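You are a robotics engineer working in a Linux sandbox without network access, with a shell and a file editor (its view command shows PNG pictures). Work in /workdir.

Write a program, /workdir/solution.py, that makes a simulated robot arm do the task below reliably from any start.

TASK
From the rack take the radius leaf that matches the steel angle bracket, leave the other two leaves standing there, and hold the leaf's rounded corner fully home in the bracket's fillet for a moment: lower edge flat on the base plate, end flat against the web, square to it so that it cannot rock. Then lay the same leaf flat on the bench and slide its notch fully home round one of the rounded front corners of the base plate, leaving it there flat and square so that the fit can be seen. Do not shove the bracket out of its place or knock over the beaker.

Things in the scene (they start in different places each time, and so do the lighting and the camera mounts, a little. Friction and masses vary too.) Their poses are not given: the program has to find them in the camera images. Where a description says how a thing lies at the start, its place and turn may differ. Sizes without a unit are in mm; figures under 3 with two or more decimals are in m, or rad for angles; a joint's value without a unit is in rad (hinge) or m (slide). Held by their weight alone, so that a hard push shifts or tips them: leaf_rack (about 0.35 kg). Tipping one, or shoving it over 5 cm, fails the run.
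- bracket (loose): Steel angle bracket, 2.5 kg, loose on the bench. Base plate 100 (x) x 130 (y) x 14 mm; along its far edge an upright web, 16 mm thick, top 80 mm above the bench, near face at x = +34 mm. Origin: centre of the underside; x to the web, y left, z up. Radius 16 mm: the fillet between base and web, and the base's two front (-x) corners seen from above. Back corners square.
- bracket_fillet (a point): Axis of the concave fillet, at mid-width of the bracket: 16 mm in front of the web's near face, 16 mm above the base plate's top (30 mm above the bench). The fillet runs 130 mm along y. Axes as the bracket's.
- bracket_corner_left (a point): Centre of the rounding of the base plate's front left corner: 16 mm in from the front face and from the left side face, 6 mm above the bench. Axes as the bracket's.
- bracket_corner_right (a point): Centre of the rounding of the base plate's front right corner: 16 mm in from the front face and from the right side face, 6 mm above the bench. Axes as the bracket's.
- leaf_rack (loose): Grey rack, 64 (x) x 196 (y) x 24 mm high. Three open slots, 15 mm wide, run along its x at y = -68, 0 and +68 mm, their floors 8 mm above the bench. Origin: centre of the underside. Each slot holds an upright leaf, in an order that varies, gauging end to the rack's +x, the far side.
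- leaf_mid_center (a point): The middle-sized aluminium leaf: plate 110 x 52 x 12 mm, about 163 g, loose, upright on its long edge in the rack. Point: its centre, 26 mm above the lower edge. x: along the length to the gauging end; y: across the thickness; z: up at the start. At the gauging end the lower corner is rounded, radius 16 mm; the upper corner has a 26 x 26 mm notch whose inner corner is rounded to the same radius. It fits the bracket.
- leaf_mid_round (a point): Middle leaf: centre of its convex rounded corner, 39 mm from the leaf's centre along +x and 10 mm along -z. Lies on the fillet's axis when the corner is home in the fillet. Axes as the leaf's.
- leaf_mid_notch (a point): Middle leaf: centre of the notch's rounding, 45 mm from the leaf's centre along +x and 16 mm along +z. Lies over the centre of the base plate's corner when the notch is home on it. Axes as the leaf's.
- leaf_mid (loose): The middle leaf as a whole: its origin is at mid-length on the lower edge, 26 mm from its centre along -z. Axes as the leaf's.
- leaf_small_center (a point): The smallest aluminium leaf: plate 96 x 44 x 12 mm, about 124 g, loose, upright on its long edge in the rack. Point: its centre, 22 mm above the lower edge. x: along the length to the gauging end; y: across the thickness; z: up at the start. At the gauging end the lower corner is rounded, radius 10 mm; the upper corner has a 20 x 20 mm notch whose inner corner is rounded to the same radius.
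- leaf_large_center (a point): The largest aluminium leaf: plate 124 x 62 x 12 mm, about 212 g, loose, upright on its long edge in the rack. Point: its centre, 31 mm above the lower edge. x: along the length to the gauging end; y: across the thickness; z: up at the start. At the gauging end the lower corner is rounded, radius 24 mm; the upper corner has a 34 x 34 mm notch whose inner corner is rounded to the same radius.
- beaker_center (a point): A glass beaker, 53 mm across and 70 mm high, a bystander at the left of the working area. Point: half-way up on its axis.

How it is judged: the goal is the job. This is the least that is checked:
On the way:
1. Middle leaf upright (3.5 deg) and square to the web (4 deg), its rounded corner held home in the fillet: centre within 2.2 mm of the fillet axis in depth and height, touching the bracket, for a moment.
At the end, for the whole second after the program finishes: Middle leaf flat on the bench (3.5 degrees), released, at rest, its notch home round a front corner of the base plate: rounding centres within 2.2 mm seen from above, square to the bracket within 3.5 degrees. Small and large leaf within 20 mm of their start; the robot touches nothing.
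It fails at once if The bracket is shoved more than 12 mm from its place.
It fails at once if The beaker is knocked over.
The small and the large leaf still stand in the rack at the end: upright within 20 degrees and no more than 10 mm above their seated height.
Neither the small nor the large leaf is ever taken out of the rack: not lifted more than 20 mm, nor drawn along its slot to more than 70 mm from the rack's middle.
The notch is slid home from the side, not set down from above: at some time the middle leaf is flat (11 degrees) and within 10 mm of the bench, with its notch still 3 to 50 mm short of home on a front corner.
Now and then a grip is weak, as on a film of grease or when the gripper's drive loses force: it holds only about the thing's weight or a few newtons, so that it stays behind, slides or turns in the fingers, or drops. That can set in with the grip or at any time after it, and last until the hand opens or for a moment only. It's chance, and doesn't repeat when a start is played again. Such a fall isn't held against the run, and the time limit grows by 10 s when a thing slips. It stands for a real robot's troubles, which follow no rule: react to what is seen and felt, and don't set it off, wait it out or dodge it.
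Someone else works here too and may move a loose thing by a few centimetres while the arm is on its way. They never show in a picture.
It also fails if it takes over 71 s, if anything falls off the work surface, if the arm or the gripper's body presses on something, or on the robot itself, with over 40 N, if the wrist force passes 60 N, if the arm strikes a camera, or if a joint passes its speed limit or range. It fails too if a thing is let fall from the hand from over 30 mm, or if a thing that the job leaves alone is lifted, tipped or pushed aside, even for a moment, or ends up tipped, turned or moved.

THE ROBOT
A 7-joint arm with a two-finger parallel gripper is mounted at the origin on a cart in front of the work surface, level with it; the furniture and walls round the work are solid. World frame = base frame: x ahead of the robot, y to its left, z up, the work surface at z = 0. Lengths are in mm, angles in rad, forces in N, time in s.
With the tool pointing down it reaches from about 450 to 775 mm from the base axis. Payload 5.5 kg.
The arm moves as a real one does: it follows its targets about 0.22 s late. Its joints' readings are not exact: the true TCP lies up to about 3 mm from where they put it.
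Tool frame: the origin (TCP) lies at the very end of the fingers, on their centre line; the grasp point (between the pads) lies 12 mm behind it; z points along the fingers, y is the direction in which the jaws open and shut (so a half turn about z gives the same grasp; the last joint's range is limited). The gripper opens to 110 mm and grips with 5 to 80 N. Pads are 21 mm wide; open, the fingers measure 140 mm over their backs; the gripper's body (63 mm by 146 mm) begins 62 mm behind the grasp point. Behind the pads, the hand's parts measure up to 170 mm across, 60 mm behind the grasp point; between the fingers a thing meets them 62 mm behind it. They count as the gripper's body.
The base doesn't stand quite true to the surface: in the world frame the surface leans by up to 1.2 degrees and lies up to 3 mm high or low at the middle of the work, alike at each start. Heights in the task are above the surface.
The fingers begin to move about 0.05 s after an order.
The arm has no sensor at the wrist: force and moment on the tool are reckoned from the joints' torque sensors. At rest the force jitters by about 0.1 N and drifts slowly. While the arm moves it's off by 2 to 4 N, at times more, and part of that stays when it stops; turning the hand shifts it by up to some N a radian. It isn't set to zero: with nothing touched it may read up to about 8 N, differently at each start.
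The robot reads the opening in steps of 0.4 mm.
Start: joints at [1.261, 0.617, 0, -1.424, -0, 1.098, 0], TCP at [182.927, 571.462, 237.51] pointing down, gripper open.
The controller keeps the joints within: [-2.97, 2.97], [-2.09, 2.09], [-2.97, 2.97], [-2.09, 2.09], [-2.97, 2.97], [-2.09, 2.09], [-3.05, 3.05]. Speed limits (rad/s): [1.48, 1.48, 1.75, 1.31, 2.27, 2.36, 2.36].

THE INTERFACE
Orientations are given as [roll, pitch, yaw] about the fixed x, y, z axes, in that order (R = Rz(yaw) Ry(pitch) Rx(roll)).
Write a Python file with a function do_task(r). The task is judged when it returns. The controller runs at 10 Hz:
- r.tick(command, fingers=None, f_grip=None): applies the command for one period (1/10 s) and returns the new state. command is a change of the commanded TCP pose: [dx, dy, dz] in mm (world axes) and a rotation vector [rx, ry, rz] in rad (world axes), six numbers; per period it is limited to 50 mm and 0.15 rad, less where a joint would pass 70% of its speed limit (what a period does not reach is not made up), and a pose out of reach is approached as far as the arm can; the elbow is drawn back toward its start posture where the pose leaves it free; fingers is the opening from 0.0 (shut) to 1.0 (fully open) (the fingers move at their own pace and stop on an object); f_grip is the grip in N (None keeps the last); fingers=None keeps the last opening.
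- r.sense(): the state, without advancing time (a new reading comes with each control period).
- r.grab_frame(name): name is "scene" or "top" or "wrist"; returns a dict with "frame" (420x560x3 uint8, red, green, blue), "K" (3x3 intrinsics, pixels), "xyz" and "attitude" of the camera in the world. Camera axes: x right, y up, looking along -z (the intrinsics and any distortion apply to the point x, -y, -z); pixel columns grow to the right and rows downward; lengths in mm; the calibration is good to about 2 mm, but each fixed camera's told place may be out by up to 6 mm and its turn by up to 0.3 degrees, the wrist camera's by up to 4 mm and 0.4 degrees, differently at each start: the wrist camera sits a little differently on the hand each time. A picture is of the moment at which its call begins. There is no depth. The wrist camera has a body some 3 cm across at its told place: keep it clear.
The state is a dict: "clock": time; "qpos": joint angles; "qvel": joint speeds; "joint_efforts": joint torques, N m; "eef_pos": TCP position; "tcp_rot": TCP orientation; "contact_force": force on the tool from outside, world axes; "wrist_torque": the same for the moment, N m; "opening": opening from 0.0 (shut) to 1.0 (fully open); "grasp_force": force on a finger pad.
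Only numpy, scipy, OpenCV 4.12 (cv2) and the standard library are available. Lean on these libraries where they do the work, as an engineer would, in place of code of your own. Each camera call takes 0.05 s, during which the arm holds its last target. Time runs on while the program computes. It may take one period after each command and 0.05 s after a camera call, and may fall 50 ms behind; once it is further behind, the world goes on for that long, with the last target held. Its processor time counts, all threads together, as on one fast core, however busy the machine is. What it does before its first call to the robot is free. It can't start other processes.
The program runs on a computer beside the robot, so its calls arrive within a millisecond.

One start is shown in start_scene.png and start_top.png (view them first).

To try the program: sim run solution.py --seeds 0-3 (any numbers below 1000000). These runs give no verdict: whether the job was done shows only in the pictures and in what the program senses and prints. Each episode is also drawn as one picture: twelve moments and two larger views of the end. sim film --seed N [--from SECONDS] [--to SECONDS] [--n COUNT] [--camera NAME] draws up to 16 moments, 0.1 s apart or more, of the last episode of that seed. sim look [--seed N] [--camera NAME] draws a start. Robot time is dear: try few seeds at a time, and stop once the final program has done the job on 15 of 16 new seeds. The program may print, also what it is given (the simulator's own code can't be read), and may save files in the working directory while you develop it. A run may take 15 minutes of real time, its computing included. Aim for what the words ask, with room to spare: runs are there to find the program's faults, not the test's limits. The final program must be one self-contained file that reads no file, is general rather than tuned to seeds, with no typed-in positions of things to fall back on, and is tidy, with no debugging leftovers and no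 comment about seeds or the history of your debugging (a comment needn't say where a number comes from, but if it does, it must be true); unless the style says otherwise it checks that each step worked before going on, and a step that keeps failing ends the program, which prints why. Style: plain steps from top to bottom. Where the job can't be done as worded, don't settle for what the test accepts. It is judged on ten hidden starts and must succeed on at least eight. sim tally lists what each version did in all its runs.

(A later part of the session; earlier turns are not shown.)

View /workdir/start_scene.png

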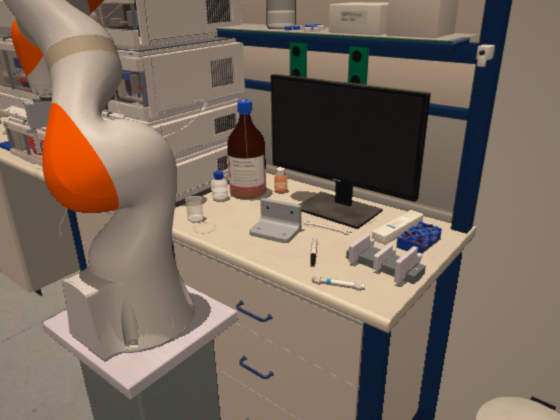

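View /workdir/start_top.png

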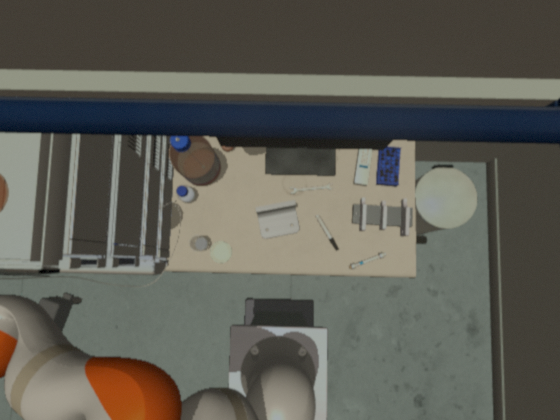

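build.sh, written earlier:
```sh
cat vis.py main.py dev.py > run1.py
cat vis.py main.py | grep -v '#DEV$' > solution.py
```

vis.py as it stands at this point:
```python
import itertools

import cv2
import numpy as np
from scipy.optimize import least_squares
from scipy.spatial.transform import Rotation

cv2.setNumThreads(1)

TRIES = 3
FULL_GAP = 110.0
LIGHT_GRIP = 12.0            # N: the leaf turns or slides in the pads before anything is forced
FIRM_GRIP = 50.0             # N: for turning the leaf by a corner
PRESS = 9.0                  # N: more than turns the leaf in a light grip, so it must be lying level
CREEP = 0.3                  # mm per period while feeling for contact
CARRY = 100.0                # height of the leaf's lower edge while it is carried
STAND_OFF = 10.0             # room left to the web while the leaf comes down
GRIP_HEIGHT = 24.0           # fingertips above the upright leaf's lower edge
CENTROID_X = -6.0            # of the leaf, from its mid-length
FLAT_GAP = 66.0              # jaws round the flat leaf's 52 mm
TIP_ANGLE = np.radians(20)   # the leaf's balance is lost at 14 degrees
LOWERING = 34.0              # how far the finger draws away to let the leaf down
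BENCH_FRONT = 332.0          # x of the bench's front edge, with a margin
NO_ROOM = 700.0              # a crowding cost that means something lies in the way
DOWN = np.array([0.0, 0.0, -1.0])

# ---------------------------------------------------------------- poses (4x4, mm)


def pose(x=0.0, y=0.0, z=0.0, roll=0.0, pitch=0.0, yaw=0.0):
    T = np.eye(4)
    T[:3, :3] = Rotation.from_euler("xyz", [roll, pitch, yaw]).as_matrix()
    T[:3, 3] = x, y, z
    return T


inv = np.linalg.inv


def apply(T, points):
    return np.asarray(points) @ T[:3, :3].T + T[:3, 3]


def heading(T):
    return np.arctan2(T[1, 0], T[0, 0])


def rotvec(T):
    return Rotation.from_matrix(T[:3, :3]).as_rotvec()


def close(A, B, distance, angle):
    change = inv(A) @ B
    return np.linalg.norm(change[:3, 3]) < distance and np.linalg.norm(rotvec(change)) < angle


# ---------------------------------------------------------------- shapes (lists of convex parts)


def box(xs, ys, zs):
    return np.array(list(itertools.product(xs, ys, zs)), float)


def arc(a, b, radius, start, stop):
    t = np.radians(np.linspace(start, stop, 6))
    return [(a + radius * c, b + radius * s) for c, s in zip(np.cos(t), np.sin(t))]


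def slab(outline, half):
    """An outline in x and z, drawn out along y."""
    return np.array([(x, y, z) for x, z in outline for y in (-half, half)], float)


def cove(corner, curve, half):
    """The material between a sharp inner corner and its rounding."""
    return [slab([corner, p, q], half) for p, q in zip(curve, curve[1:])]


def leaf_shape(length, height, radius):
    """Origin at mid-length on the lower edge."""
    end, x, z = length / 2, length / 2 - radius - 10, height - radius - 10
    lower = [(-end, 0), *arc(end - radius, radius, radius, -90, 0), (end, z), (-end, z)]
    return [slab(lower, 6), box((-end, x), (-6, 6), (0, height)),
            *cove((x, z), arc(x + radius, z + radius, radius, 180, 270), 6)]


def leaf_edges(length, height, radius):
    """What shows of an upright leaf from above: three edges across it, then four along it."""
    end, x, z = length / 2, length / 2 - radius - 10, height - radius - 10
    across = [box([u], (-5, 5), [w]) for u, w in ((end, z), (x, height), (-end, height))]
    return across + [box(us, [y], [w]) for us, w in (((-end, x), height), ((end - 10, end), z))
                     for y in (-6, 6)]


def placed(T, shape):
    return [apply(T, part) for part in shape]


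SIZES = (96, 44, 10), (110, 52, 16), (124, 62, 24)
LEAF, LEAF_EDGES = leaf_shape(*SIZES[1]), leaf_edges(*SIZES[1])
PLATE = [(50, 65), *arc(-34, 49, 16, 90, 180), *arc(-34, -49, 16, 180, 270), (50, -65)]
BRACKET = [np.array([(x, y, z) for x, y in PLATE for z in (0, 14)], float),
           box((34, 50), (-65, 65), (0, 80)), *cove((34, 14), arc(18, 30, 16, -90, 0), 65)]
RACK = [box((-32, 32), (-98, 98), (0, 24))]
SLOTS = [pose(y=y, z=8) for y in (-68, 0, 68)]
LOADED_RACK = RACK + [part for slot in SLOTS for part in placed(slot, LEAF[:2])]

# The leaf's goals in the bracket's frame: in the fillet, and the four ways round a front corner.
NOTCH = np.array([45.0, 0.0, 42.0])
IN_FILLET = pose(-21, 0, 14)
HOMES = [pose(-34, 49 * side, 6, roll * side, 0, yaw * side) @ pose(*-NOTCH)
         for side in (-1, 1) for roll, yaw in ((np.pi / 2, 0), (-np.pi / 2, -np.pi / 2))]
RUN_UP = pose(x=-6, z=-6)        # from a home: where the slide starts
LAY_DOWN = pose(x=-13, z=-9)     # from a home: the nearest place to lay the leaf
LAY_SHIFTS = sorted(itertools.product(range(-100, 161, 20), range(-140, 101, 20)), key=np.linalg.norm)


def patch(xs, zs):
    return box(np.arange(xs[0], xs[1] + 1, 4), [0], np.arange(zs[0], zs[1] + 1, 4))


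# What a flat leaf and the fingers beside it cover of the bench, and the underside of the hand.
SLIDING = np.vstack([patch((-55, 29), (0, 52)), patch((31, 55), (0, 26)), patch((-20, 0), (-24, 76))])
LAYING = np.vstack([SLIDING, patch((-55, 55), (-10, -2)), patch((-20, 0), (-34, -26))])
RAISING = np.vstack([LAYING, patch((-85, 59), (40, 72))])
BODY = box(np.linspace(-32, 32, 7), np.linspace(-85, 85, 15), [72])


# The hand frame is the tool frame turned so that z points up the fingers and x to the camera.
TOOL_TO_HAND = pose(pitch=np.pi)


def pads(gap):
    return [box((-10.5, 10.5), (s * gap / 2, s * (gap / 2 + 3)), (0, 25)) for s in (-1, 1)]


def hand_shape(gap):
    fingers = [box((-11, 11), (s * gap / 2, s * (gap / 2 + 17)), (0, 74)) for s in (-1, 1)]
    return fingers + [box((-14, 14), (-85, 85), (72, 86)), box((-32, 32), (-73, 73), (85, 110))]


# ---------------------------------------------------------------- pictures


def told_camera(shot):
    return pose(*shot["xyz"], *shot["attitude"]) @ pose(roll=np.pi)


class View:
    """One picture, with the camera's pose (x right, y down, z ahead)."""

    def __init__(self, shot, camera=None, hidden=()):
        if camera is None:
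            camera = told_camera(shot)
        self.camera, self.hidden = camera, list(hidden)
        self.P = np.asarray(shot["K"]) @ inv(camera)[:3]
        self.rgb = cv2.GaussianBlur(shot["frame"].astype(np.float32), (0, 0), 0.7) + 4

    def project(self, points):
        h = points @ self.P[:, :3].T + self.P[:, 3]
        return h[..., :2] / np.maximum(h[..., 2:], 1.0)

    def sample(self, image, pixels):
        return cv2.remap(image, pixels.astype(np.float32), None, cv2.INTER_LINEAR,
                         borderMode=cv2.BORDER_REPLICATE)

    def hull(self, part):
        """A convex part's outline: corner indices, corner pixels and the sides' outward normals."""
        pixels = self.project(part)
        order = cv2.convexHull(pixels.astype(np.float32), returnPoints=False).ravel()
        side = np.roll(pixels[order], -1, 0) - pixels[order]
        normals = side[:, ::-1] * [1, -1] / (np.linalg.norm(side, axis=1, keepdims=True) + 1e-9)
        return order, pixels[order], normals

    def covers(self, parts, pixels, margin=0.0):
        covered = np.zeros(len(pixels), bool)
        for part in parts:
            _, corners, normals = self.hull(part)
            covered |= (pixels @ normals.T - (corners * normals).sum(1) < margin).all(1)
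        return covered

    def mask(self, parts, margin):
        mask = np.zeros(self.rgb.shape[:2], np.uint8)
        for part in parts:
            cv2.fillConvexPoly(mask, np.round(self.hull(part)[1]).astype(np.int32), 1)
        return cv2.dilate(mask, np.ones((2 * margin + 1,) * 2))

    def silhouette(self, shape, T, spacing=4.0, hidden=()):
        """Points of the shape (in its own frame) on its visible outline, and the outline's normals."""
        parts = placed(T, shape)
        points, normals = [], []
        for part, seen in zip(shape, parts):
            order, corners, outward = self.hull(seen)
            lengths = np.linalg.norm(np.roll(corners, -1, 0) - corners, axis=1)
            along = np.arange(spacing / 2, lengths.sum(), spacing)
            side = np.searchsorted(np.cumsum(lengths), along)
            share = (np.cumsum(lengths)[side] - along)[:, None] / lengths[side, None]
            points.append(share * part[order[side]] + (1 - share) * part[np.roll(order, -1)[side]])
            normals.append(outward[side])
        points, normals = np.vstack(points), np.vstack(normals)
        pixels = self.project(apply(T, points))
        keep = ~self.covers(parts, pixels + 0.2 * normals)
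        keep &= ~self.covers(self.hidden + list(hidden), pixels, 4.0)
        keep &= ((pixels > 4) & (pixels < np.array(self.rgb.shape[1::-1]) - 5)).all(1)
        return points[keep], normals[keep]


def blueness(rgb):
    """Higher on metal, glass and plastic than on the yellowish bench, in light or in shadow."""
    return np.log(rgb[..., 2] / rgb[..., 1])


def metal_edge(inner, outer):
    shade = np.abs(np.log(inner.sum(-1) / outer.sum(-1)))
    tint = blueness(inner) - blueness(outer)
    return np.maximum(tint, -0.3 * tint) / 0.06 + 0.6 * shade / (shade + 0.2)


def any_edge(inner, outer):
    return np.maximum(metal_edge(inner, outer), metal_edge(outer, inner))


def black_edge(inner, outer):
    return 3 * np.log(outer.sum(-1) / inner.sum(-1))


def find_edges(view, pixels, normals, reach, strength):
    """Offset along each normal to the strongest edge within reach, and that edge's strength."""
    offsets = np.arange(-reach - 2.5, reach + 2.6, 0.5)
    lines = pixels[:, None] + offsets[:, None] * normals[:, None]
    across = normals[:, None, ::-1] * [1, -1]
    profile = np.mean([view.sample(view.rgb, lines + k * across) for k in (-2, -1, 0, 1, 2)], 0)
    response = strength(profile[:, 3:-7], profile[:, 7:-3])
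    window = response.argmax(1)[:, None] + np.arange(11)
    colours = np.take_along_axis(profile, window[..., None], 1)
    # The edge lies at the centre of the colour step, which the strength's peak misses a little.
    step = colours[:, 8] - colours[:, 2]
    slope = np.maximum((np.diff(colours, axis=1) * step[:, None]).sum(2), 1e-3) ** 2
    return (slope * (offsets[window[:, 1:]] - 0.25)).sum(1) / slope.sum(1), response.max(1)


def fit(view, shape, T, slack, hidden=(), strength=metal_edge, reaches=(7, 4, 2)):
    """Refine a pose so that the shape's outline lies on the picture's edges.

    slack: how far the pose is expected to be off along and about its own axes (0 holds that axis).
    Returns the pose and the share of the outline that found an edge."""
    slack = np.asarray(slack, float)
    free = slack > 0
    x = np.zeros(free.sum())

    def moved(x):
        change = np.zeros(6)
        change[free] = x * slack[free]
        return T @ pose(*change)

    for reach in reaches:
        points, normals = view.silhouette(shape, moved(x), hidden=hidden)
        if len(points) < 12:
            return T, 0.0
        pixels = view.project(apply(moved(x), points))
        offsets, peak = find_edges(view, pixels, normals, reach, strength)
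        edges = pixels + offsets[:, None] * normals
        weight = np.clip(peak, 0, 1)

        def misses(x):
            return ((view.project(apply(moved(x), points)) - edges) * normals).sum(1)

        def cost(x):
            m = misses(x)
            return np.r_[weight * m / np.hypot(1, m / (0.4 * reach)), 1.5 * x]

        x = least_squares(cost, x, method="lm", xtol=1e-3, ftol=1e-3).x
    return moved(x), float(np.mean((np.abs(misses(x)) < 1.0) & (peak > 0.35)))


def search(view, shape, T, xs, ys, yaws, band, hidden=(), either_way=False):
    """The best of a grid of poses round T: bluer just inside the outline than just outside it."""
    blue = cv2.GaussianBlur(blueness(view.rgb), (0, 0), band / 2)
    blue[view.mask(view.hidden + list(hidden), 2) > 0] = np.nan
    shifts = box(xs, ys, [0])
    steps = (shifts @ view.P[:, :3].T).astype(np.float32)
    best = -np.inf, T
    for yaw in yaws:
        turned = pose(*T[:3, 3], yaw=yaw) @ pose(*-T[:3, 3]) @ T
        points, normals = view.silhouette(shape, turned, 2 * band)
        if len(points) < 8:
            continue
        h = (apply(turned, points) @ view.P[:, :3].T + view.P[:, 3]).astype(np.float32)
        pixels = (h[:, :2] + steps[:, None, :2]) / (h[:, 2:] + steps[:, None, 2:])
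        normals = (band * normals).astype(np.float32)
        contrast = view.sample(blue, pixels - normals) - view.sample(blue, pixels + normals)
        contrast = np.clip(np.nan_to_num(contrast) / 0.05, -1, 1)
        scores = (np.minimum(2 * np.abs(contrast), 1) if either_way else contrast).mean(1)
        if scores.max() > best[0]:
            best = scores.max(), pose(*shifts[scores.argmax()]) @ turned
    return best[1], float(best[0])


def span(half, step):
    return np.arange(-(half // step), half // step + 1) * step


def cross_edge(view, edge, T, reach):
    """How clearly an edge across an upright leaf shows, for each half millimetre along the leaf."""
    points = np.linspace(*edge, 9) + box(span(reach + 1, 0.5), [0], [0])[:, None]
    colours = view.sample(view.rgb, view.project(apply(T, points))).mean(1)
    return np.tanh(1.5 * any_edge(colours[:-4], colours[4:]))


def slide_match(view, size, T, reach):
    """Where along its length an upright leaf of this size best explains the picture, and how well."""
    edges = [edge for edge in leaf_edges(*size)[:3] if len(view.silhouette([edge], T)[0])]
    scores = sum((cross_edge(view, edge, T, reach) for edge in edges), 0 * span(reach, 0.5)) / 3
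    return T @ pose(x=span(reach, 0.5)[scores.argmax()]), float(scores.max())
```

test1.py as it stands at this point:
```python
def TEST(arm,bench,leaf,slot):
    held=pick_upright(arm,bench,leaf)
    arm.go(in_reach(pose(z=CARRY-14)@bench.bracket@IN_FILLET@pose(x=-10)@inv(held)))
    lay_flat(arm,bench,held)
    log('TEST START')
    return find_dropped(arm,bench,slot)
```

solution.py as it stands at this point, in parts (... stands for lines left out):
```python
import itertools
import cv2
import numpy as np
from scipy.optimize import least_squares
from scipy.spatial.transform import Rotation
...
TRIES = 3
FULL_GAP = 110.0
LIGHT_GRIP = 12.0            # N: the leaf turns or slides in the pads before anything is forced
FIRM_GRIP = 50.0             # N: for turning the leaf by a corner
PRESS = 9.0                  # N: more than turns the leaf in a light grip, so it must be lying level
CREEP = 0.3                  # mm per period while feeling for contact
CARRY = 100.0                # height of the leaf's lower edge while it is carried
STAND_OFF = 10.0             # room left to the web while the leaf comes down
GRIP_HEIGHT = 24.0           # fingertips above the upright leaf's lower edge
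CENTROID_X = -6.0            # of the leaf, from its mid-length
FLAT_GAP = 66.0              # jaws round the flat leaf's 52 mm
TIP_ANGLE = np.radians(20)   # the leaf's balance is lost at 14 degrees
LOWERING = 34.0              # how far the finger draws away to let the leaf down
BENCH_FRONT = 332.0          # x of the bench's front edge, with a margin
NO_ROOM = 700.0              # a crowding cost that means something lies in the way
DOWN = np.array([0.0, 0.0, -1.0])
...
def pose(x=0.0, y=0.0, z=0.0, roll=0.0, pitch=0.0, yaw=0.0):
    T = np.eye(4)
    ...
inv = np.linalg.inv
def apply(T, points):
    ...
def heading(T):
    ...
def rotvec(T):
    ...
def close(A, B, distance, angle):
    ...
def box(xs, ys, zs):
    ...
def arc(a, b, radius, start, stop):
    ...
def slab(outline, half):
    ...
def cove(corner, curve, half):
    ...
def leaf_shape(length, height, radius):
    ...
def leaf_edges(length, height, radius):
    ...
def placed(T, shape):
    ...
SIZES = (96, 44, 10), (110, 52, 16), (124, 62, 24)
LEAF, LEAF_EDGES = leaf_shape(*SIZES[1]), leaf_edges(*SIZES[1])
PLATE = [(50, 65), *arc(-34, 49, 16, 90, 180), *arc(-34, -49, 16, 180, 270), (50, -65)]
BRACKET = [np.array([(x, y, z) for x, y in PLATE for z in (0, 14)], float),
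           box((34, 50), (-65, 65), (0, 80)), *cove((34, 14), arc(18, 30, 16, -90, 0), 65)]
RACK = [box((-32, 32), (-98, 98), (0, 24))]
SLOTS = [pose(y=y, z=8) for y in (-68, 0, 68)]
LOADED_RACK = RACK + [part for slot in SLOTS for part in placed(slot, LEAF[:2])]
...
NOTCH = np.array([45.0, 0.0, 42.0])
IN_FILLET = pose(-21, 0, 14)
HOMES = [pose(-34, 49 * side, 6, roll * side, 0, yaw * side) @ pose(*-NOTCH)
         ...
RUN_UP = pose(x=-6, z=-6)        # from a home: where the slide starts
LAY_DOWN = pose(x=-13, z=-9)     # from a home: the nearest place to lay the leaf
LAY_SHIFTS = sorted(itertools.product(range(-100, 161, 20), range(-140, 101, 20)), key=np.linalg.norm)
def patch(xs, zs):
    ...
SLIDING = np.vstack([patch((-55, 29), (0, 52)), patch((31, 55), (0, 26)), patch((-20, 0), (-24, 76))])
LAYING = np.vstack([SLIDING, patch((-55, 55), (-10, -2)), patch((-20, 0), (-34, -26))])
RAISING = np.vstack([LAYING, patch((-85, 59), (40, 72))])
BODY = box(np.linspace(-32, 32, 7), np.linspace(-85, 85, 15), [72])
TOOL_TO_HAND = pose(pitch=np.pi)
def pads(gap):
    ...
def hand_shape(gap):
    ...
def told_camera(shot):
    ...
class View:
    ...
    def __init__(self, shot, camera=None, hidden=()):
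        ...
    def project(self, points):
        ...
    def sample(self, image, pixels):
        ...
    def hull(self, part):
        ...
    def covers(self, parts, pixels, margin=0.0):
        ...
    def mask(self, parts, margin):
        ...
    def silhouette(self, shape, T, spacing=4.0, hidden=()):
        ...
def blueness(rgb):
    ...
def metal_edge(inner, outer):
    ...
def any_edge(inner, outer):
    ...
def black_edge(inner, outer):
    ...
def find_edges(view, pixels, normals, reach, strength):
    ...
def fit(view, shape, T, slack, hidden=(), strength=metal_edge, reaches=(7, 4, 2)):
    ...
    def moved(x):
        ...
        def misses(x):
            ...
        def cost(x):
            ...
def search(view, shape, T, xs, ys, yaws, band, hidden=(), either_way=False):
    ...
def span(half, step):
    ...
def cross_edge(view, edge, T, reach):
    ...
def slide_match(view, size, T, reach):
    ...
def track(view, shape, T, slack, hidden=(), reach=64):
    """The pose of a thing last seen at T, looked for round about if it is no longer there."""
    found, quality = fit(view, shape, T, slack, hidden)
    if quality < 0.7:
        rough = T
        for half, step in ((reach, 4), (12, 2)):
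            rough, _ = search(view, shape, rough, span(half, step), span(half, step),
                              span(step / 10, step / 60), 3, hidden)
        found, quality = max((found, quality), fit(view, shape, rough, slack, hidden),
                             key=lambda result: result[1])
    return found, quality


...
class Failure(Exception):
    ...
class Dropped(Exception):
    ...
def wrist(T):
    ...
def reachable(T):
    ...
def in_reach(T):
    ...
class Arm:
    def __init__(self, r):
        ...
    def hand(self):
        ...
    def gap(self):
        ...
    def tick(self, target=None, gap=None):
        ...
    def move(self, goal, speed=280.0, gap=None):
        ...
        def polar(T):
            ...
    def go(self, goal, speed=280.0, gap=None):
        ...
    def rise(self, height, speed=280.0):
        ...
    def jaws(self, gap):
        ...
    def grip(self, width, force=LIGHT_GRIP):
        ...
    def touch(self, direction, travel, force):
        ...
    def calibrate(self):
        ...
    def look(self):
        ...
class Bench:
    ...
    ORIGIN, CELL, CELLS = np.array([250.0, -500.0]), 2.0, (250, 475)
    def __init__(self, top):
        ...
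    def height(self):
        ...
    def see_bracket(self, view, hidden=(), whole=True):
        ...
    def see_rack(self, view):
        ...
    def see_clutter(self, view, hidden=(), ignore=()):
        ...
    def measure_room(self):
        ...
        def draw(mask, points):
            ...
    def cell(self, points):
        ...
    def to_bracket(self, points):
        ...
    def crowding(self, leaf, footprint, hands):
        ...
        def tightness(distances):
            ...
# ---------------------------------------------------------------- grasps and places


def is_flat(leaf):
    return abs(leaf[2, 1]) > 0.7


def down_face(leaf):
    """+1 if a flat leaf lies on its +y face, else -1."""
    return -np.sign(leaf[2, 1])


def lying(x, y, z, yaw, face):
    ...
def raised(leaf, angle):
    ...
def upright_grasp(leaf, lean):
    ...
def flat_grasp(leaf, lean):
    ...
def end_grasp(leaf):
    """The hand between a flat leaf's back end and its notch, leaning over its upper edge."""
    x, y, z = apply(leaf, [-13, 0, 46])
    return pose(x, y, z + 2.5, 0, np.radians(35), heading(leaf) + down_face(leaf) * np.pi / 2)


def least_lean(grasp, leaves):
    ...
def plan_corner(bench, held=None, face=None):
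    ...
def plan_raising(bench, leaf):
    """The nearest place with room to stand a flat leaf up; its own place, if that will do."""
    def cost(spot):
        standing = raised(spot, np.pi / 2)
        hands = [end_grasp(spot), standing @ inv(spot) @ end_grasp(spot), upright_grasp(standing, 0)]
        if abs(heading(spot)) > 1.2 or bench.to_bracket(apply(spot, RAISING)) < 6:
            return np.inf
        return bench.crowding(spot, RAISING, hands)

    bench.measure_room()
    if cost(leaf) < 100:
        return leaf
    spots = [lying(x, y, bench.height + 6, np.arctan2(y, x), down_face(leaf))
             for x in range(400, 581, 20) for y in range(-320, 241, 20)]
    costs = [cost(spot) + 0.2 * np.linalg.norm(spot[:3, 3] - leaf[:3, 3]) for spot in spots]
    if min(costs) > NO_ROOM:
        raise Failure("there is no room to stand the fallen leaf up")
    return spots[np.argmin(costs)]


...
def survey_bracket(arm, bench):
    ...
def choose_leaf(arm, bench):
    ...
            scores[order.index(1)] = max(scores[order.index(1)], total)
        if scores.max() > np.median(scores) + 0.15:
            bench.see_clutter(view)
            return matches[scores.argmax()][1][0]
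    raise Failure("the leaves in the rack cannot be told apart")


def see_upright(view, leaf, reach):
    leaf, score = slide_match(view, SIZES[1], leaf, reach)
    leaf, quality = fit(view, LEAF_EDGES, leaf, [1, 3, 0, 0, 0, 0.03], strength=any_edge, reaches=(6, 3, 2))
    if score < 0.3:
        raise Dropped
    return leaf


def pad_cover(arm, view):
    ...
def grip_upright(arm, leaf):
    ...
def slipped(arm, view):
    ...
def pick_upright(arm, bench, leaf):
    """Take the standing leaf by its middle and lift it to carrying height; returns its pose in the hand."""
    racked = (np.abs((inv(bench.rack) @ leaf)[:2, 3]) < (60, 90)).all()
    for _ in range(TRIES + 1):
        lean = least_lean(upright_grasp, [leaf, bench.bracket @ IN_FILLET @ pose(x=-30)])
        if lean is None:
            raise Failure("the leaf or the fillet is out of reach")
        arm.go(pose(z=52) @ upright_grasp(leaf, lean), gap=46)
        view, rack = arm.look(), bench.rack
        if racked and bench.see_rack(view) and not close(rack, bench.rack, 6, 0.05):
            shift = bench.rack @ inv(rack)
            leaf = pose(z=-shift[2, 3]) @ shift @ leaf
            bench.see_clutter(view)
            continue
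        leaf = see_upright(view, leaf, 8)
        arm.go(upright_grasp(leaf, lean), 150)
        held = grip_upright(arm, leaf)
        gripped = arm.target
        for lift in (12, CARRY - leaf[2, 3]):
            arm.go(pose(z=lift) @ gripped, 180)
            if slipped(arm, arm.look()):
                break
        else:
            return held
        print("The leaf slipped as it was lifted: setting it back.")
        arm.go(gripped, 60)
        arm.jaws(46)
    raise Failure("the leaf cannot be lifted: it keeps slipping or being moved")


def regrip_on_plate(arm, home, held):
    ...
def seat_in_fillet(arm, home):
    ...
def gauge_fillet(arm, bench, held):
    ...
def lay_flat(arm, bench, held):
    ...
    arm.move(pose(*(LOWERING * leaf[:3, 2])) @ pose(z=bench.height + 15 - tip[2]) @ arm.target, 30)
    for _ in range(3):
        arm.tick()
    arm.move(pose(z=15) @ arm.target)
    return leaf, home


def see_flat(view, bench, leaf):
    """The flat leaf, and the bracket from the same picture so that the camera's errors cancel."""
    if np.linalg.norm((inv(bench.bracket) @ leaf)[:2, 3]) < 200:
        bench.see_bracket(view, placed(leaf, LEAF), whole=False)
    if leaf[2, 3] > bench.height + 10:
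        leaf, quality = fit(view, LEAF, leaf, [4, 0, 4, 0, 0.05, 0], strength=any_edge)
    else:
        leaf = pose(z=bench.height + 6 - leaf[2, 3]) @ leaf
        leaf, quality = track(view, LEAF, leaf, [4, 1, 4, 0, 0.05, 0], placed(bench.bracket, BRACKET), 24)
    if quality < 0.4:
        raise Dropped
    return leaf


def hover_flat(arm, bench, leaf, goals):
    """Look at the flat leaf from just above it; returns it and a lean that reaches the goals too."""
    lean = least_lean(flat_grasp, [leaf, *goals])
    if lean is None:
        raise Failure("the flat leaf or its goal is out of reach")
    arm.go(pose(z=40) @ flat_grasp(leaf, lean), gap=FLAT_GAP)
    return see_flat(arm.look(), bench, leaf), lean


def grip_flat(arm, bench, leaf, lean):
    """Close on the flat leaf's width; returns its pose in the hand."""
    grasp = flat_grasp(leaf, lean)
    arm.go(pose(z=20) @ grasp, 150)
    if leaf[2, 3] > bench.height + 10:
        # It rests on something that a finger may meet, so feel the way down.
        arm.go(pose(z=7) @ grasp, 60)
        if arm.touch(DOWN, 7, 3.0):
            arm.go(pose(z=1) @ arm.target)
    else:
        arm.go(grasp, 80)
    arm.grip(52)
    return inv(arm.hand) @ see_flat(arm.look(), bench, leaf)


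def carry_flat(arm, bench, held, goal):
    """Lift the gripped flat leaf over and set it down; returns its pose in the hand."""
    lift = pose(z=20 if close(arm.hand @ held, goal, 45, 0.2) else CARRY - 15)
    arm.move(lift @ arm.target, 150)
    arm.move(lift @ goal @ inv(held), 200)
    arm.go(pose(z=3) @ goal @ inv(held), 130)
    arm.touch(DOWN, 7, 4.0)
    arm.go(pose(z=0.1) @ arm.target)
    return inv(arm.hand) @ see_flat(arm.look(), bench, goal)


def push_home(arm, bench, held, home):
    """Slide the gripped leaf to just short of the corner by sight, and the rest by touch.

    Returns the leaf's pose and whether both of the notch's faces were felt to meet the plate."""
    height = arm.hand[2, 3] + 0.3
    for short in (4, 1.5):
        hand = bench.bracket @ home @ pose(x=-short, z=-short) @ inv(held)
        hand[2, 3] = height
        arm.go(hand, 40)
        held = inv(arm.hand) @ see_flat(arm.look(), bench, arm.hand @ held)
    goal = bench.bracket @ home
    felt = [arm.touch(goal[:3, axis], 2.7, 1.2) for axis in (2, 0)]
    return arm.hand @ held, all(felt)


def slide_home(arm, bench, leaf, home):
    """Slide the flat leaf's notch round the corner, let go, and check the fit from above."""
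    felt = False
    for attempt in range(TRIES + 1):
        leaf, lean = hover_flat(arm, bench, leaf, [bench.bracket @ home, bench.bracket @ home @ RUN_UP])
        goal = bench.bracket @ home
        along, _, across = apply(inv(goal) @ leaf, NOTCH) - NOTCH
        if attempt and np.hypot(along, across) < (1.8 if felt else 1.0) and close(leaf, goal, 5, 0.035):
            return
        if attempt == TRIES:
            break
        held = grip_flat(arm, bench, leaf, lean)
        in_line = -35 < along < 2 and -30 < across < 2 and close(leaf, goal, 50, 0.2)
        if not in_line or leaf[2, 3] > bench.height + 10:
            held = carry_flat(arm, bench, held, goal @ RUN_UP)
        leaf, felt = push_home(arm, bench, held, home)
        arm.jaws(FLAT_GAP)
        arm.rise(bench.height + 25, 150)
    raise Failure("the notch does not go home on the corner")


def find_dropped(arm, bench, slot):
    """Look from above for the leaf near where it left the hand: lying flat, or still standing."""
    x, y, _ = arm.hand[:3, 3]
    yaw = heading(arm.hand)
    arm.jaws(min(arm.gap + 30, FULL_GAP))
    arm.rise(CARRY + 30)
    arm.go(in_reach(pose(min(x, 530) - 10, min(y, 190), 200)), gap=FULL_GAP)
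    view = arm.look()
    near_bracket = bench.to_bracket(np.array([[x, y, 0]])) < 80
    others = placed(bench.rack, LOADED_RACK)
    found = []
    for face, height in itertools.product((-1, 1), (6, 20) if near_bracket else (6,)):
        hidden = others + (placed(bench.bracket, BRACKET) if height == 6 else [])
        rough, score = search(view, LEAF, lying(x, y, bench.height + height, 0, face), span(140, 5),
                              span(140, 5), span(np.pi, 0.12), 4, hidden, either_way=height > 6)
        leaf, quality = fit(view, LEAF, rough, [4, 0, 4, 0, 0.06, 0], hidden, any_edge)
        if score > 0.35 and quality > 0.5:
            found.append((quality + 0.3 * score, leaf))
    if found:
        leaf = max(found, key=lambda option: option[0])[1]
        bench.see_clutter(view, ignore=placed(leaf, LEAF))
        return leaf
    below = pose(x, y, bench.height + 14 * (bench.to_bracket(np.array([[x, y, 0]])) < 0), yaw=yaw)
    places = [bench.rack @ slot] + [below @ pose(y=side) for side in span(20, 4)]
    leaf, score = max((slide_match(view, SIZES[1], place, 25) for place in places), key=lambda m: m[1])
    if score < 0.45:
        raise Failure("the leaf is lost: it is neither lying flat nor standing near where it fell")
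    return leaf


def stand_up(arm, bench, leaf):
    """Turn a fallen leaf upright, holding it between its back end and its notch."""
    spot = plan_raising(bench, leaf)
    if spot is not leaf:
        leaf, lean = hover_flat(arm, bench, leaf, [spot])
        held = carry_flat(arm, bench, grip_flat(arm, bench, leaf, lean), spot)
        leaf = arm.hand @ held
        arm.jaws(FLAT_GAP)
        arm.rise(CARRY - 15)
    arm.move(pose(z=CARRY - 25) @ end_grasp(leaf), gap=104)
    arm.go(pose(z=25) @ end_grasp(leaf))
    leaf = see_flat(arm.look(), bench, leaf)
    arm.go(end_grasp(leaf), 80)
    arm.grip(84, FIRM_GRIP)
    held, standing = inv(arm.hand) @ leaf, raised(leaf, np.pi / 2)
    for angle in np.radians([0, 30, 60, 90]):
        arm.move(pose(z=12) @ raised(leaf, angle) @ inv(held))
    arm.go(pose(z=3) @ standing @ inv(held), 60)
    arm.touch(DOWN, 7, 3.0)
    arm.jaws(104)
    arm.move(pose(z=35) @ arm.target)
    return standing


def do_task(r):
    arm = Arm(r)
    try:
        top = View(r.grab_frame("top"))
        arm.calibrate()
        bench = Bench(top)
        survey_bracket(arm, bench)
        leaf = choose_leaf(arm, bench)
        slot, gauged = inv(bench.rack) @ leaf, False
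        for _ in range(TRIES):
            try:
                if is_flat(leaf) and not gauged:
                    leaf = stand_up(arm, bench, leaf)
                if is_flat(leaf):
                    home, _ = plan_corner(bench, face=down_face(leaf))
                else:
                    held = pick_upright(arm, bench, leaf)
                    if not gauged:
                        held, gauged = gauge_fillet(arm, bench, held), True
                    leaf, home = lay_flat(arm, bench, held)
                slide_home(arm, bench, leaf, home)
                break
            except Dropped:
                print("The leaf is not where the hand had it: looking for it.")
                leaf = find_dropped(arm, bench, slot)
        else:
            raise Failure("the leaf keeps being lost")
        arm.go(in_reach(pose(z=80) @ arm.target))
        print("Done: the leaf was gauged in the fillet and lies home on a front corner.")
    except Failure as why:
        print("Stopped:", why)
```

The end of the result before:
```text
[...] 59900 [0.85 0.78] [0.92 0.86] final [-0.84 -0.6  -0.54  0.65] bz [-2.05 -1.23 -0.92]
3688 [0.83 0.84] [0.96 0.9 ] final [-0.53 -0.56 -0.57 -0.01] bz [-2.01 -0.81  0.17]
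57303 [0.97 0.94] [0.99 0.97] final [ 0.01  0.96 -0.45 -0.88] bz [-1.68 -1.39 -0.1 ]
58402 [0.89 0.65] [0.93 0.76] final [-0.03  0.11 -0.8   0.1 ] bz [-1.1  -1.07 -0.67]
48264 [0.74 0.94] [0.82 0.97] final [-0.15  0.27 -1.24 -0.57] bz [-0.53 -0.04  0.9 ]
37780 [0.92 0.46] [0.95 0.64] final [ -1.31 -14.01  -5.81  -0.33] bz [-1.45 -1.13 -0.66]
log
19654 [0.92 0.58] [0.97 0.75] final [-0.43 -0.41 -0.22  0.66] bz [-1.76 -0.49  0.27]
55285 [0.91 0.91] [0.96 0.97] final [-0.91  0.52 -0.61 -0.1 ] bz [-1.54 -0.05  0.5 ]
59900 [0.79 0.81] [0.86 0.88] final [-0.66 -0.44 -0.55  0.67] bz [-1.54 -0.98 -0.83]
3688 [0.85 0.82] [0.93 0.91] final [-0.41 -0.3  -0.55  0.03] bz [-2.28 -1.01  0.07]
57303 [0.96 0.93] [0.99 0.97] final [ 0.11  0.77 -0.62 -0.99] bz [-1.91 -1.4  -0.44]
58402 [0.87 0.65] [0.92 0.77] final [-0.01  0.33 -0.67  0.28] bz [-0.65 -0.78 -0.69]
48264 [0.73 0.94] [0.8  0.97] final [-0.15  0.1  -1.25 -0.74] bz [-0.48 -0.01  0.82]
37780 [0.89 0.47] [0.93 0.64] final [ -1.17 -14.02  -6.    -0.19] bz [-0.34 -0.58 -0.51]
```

```bash
cd /workdir; python3 - <<'E'
s=open('vis.py').read()
a=s.index("    # The edge lies at the centre");b=s.index("    return (slope * (offsets")
s=s[:a]+'''    # The edge lies at the centre of the colour step, which the strength's peak misses a little.
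    inner, outer = colours[:, 2], colours[:, 8]
    slope = (np.diff(colours, axis=1) * (outer - inner)[:, None]).sum(2)
    if strength is metal_edge:
        # Blue in excess of the bench's own hue does not step at the edge of a shadow close by.
        excess = colours[..., 2] - colours[..., 1] * (outer[:, 2] / outer[:, 1])[:, None]
        bluer = blueness(inner) - blueness(outer) > 0.02
        slope[bluer] = -np.diff(excess[bluer], axis=1)
    slope = np.maximum(slope, 1e-4) ** 2
'''+s[b:]
s=s.replace("if len(points) < 12:","if len(points) < 25:")
s=s.replace("BODY = box(np.linspace(-32, 32, 7), np.linspace(-85, 85, 15), [72])","""BODY = np.vstack([box(np.linspace(-32, 32, 7), np.linspace(-85, 85, 15), (72, 110)),
                  box((60, 78, 96), (-33, -15, 3), (120, 155))])
BEYOND_BENCH = [box((BENCH_FRONT - 120, BENCH_FRONT), (-450, 450), [0])]""").replace("and the underside of the hand.","and the hand with its camera.")
s=s.replace('''    scores = sum((cross_edge(view, edge, T, reach) for edge in edges), 0 * span(reach, 0.5)) / 3
    return T @ pose(x=span(reach, 0.5)[scores.argmax()]), float(scores.max())''','''    shifts = span(reach, 0.5)
    scores = sum(cross_edge(view, edge, T, reach) for edge in edges) / 3 - 0.003 * np.abs(shifts)
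    return T @ pose(x=shifts[scores.argmax()]), float(scores.max())''')
open('vis.py','w').write(s)
s=open('main.py').read()
s=s.replace('''        found, quality = max((found, quality), fit(view, shape, rough, slack, hidden),
                             key=lambda result: result[1])
''','''        elsewhere, better = fit(view, shape, rough, slack, hidden)
        if better > max(0.6, quality + 0.1):
            found, quality = elsewhere, better
''')
s=s.replace('''    x, y, z = apply(leaf, [-13, 0, 46])
    return pose(x, y, z + 2.5, 0, np.radians(35), heading(leaf) + down_face(leaf) * np.pi / 2)''','''    x, y, z = apply(leaf, [-13, 0, 42.5])
    return pose(x, y, z + 4, 0, -np.pi / 4, heading(leaf) - down_face(leaf) * np.pi / 2)''')
s=s.replace('''        standing = raised(spot, np.pi / 2)
        hands = [end_grasp(spot), standing @ inv(spot) @ end_grasp(spot), upright_grasp(standing, 0)]
        if abs(heading(spot)) > 1.2 or bench.to_bracket(apply(spot, RAISING)) < 6:
            return np.inf
''','''        hands = [end_grasp(spot), raised(spot, RAISE_ANGLE) @ inv(spot) @ end_grasp(spot),
                 upright_grasp(raised(spot, np.pi / 2), 0)]
        elbow_clear = max(wrist(hand)[1] for hand in hands) < 230
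        if not elbow_clear or abs(heading(spot)) > 1.0 or bench.to_bracket(apply(spot, RAISING)) < 6:
            return np.inf
''').replace("range(-320, 241, 20)","range(-320, 61, 20)")
s=s.replace("see_upright(view, leaf, 8)","see_upright(view, leaf)").replace("def see_upright(view, leaf, reach)","def see_upright(view, leaf)").replace("slide_match(view, SIZES[1], leaf, reach)","slide_match(view, SIZES[1], leaf, 36)")
a=s.index("def see_flat");b=s.index("def hover_flat")
s=s[:a]+'''def see_flat(arm, bench, leaf):
    """The flat leaf, and the bracket from the same picture so that the camera's errors cancel."""
    view = arm.look()
    if bench.to_bracket(leaf[None, :3, 3]) < 110:
        bench.see_bracket(view, placed(leaf, LEAF), whole=False)
    if on_bench(bench, leaf):
        leaf = pose(z=bench.height + 6 - leaf[2, 3]) @ leaf
        found, quality = track(view, LEAF, leaf, [4, 1, 4, 0, 0.05, 0], placed(bench.bracket, BRACKET),
                               12 if arm.gripped else 40)
    else:
        found, quality = fit(view, LEAF, leaf, [4, 0, 4, 0, 0.05, 0], strength=any_edge)
        log('flat high', found, quality); show(view, [(LEAF, found)])  #DEV
    if quality < (0.2 if arm.gripped else 0.35):
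        raise Dropped
    return found


'''+s[b:]
s=s.replace("see_flat(arm.look(), bench,","see_flat(arm, bench,")
s=s.replace("    if leaf[2, 3] > bench.height + 10:\n","    if not on_bench(bench, leaf):\n").replace("or leaf[2, 3] > bench.height + 10:","or not on_bench(bench, leaf):")
s=s.replace('''def down_face''','''def on_bench(bench, leaf):
    return leaf[2, 3] < bench.height + 12


def down_face''')
s=s.replace('''    arm.move(lift @ goal @ inv(held), 200)
''','''    arm.go(in_reach(lift @ goal @ inv(held)), 240)
    bracket = bench.bracket
    if bench.to_bracket(goal[None, :3, 3]) < 110:
        bench.see_bracket(arm.look(), placed(arm.hand @ held, LEAF), whole=False)
    goal = bench.bracket @ inv(bracket) @ goal
''').replace("    arm.move(lift @ arm.target, 150)","    arm.move(in_reach(lift @ arm.target), 180)")
s=s.replace("for short in (4, 1.5):","for short in (4, 2):").replace("arm.touch(goal[:3, axis], 2.7, 1.2)","arm.touch(goal[:3, axis], 3, 1.2)").replace("(1.8 if felt else 1.0)","(2.0 if felt else 1.3)")
a=s.index("def find_dropped");b=s.index("def do_task")
s=s[:a]+'''def find_dropped(arm, bench, slot):
    """Look from above for the leaf near where it left the hand: lying flat, or still standing."""
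    (x, y, _), yaw = arm.hand[:3, 3], heading(arm.hand)
    arm.jaws(min(arm.gap + 30, FULL_GAP))
    arm.rise(CARRY + 30)
    arm.go(in_reach(pose(min(x, 530) - 10, min(y, 190), 190)), gap=FULL_GAP)
    view = arm.look()
    others = placed(bench.rack, LOADED_RACK) + BEYOND_BENCH

    def flat(face, height, hidden, strength):
        rough, score = search(view, LEAF, lying(x, y, bench.height + height, 0, face), span(140, 5),
                              span(140, 5), span(np.pi, 0.12), 4, hidden, strength is any_edge)
        leaf, quality = fit(view, LEAF, rough, [4, 0, 4, 0, 0.06, 0], hidden, strength)
        log('fallen?', face, height, leaf, score, quality); show(view, [(LEAF, leaf)])  #DEV
        return leaf, score * quality

    leaf, score = max((flat(face, 6, others + placed(bench.bracket, BRACKET), metal_edge)
                       for face in (-1, 1)), key=lambda match: match[1])
    to_bracket = bench.to_bracket(np.array([[x, y, 0]]))
    if score < 0.35 and to_bracket < 80:
        leaf, score = max((flat(face, 20, others, any_edge) for face in (-1, 1)), key=lambda match: match[1])
        score *= bench.to_bracket(apply(leaf, [[CENTROID_X, 0, 26]])) < 0
    if score > 0.35:
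        bench.see_clutter(view, ignore=placed(leaf, LEAF))
        return leaf

    below = pose(x, y, bench.height + 14 * (to_bracket < 0), yaw=yaw)
    places = [bench.rack @ slot] + [below @ pose(y=side) for side in span(20, 4)]
    leaf, score = max((slide_match(view, SIZES[1], place, 25) for place in places), key=lambda match: match[1])
    log('standing?', leaf, score); show(view, [(LEAF_EDGES, leaf)])  #DEV
    if score < 0.45:
        raise Failure("the leaf is lost: it is neither lying flat nor standing near where it fell")
    return leaf


def stand_up(arm, bench, leaf):
    """Turn a fallen leaf upright, holding it between its back end and its notch."""
    spot = plan_raising(bench, leaf)
    if spot is leaf:
        leaf, _ = hover_flat(arm, bench, leaf, [])
    else:
        leaf, lean = hover_flat(arm, bench, leaf, [spot])
        held = carry_flat(arm, bench, grip_flat(arm, bench, leaf, lean), spot)
        leaf = arm.hand @ held
        arm.jaws(FLAT_GAP)
    arm.rise(bench.height + 45)
    arm.go(pose(z=35) @ end_grasp(leaf), 330, gap=104)
    arm.go(end_grasp(leaf), 80)
    arm.grip(84, FIRM_GRIP)
    held = inv(arm.hand) @ leaf
    arm.move(pose(z=40) @ arm.target)
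    arm.go(pose(z=10) @ raised(leaf, RAISE_ANGLE) @ inv(held), 330)
    arm.go(pose(z=2.5) @ raised(leaf, RAISE_ANGLE) @ inv(held))
    arm.touch(DOWN, 7, 3.0)
    arm.jaws(104)
    arm.move(pose(z=45) @ arm.target)
    return raised(leaf, np.pi / 2)


'''+s[b:]
open('main.py','w').write(s)
s=open('vis.py').read()
s=s.replace("LOWERING =","RAISE_ANGLE = np.radians(86)  # a fallen leaf is turned this far and settles upright\nLOWERING =")
open('vis.py','w').write(s)
E
cat > test1.py <<'E'
def TEST(arm,bench,leaf,slot):
    held=pick_upright(arm,bench,leaf)
    lay_flat(arm,bench,held)
    log('TEST START')
    return find_dropped(arm,bench,slot)
E
sh build.sh; cat run1.py test1.py > run2.py; sim run run1.py --seeds 11,20 > o.txt; sim run run2.py --seeds 8 >> o.txt; grep -v 'track 7.* \(0.9\|1.0\|0.8\)' o.txt | grep -v 'cover\|rack \[\| cal \| top '
```

```text
seed 11: ran (49.21 s, 0.96 s of it while the program computed)
  peaks (forces smoothed over 0.04 s; joint_speed as a share of its limit): {'wrist_N': 24.71, 'joint_speed': 0.48}
  printed:
    tag 064645
    6.3 sizes [0.6  0.42 0.41 0.32 0.6  0.28 0.23 0.32 0.69] [1.43 1.9  1.21]
    7.7 upright [ 535.77 -249.92    8.12    0.      0.    -19.3 ] 0.65 0.69
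    9.1 grip 11.91
    The leaf slipped as it was lifted: setting it back.
    12.1 upright [ 535.64 -249.49    8.12    0.      0.    -19.11] 0.62 0.71
    13.5 grip 11.91
    22.0   touch [ 0.  0. -1.] 4.22 [ 0.51  0.44  0.52  0.29 12.13 25.15 18.5 ]
    23.7   touch [0.96 0.27 0.  ] 3.01 [-0.33 -0.53 -0.43  1.06  3.14  5.19  2.9 ]
    24.2   touch [ 0.  0. -1.] 0.24 [ 0.   -0.83 -0.24 10.45 23.38 18.32]
    24.2 FILLET True -0.54 -2.16
    25.0 hold [-5.82  2.16  7.44]
    25.4   home [-79. -91.   6. -90.   0.   0.] 69.15 0.26
    25.4   home [-76. -94.   6.  90.   0.  90.] 658.47 -0.26
    25.4   home [-79.  91.   6.  90.   0.   0.] inf 0.17
    25.4   home [-76.  94.   6. -90.   0. -90.] inf 0.0
    25.4 plan 109.89 [-79. -91.   6. -90.   0.   0.] [ 120.    0. -140.    0.    0.    0.]
    28.5 track 7 [423.28 171.56  -0.62   0.     0.    15.73] 0.0
    30.3   touch [ 0.  0. -1.] 1.23 [-0.1  -0.11 -0.05  0.36 10.62 19.62 15.44]
    34.2 CORNER 106.45 -149.02 -0.32
    36.2 grip 51.75
    41.8   touch [ 0.  0. -1.] 3.98 [ 0.17  0.22  0.24  0.09 15.28 25.74 20.9 ]
    42.2 track 7 [368.29  56.1    5.29 -90.     0.    16.08] 0.5
    42.9 track 7 [369.54  58.3    5.51 -90.    -0.    15.79] 0.48
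    43.5 track 7 [370.77  60.93   5.5  -90.    -0.    15.33] 0.45
    44.5   touch [-0.27  0.96  0.  ] 1.92 [ 0.04  0.04 -0.29 -0.23  1.67  4.65  3.46]
    45.3   touch [0.96 0.27 0.  ] 1.08 [0.74 0.6  0.56 0.64 1.85 3.9  2.72]
    46.8 track 7 [371.11  62.85   5.29 -90.01   0.05  15.14] 0.69
    46.8 CORNER -0.71 -0.64 0.54
    Done: the leaf was gauged in the fillet and lies home on a front corner.
seed 20: ran (43.26 s, 0.66 s of it while the program computed)
  peaks (forces smoothed over 0.04 s; joint_speed as a share of its limit): {'wrist_N': 25.44, 'joint_speed': 0.48}
  printed:
    tag 017185
    6.3 sizes [0.28 0.3  0.55 0.61 0.29 0.27 0.32 0.78 0.67] [1.58 1.24 1.94]
    7.7 upright [ 396.08 -148.9     7.11    0.      0.     26.8 ] 0.52 0.43
    9.1 grip 11.91
    16.5   touch [ 0.  0. -1.] 2.98 [ 0.64  0.87  1.03  0.77 13.74 25.99 19.43]
    18.4   touch [0.81 0.58 0.  ] 3.69 [0.12 0.18 0.21 0.25 3.28 5.42 3.4 ]
    18.9   touch [ 0.  0. -1.] 0.21 [ 0.   -0.92 -0.03 12.29 24.3  18.74]
    18.9 FILLET True 0.14 -0.9
    19.7 hold [ 3.09 -0.28  9.59]
    20.1   home [-79. -91.   6. -90.   0.   0.] 1071.49 0.09
    20.1   home [-76. -94.   6.  90.   0.  90.] 151.12 0.0
    20.1   home [-79.  91.   6.  90.   0.   0.] inf 0.26
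    20.1 plan 171.18 [-76. -94.   6.  90.   0.  90.] [-40.   0.  20.   0.   0.   0.]
    25.1   touch [ 0.  0. -1.] 1.07 [ 0.13  0.03  0.09  0.61  4.68 10.09  8.24]
    29.1 track 7 [470.91  18.93   5.77  90.     0.   125.86] 0.66
    29.1 CORNER -53.68 9.38 0.07
    31.1 grip 51.75
    31.2 track 7 [470.6   18.62   5.65  90.     0.   125.76] 0.69
    33.0 track 7 [438.91 177.9   -0.68   0.     0.    36.01] 0.74
    35.9   touch [ 0.  0. -1.] 3.39 [ 0.11  0.01 -0.09  0.16 14.44 27.1  20.86]
    37.2 track 7 [432.89  53.69   5.6   90.    -0.   126.59] 0.74
    38.2   touch [0.8 0.6 0. ] 1.7 [-0.24 -0.04 -0.13  0.36  3.28  4.78  3.37]
    39.3   touch [-0.6  0.8  0. ] 1.88 [-0.48 -0.67 -0.84 -0.15  3.76  6.35  4.91]
    40.9 track 7 [433.13  55.75   5.49  90.01   0.02 126.48] 0.68
    40.9 CORNER -0.05 -1.16 -0.38
    Done: the leaf was gauged in the fillet and lies home on a front corner.
seed 11 drawn, picture: /workdir/pics/film_25_11.png
seed 20 drawn, picture: /workdir/pics/film_25_20.png
2 run
seed 8: stopped at 43.10 s: the force at the wrist passed 60 N (43.1 s, 1.25 s of it while the program computed)
  peaks (forces smoothed over 0.04 s; joint_speed as a share of its limit): {'wrist_N': 60.04, 'joint_speed': 0.7}
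  printed:
    tag 017496
    4.0 track 7 [416.67 240.28  -1.43   0.     0.    38.65] 0.76
    6.2 sizes [0.23 0.33 0.73 0.55 0.76 0.52 0.9  0.41 0.41] [1.75 2.38 1.69]
    7.4 upright [ 501.18 -203.05    7.58    0.      0.      5.86] 0.63 0.66
    8.8 grip 11.91
    The leaf slipped as it was lifted: setting it back.
    11.9 upright [ 500.9  -202.62    7.58    0.      0.      5.54] 0.69 0.7
    13.3 grip 11.91
    15.2   home [-79. -91.   6. -90.   0.   0.] 3.49 0.09
    15.2   home [-76. -94.   6.  90.   0.  90.] 23.12 0.0
    15.2   home [-79.  91.   6.  90.   0.   0.] inf 0.17
    15.2   home [-76.  94.   6. -90.   0. -90.] inf 0.09
    15.2 plan 23.12 [-76. -94.   6.  90.   0.  90.] [0. 0. 0. 0. 0. 0.]
    20.7   touch [ 0.  0. -1.] 2.59 [-0.29 -0.21 -0.22  1.54  6.59  8.79  7.26]
    23.3 TEST START
    27.3 fallen? -1 6 [414.78 103.82   4.57  90.     0.   128.42] 0.95 0.95
    27.6 fallen? 1 6 [414.72 103.95   4.57 -90.     0.   -52.34] 0.75 0.71
    27.6 raise here inf
    27.7 raise at 199.49 [540.    26.     4.57  90.     0.     0.  ]
    32.4 grip 51.75
    32.4 track 7 [416.31 101.62   4.92  90.    -0.   128.32] 0.77
    38.1   touch [ 0.  0. -1.] 1.9 [-0.32  0.31  2.01  2.83 13.02 17.09  9.73]
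    38.5 track 7 [540.08  26.33   4.97  90.     0.     0.11] 0.74
    41.4 resync [527.16 -16.19  43.97   0.   -45.    90.11] [525.85 -14.73  41.47   3.37 -41.6   82.76]
seed 8 drawn, picture: /workdir/pics/film_26_8.png
1 run
```

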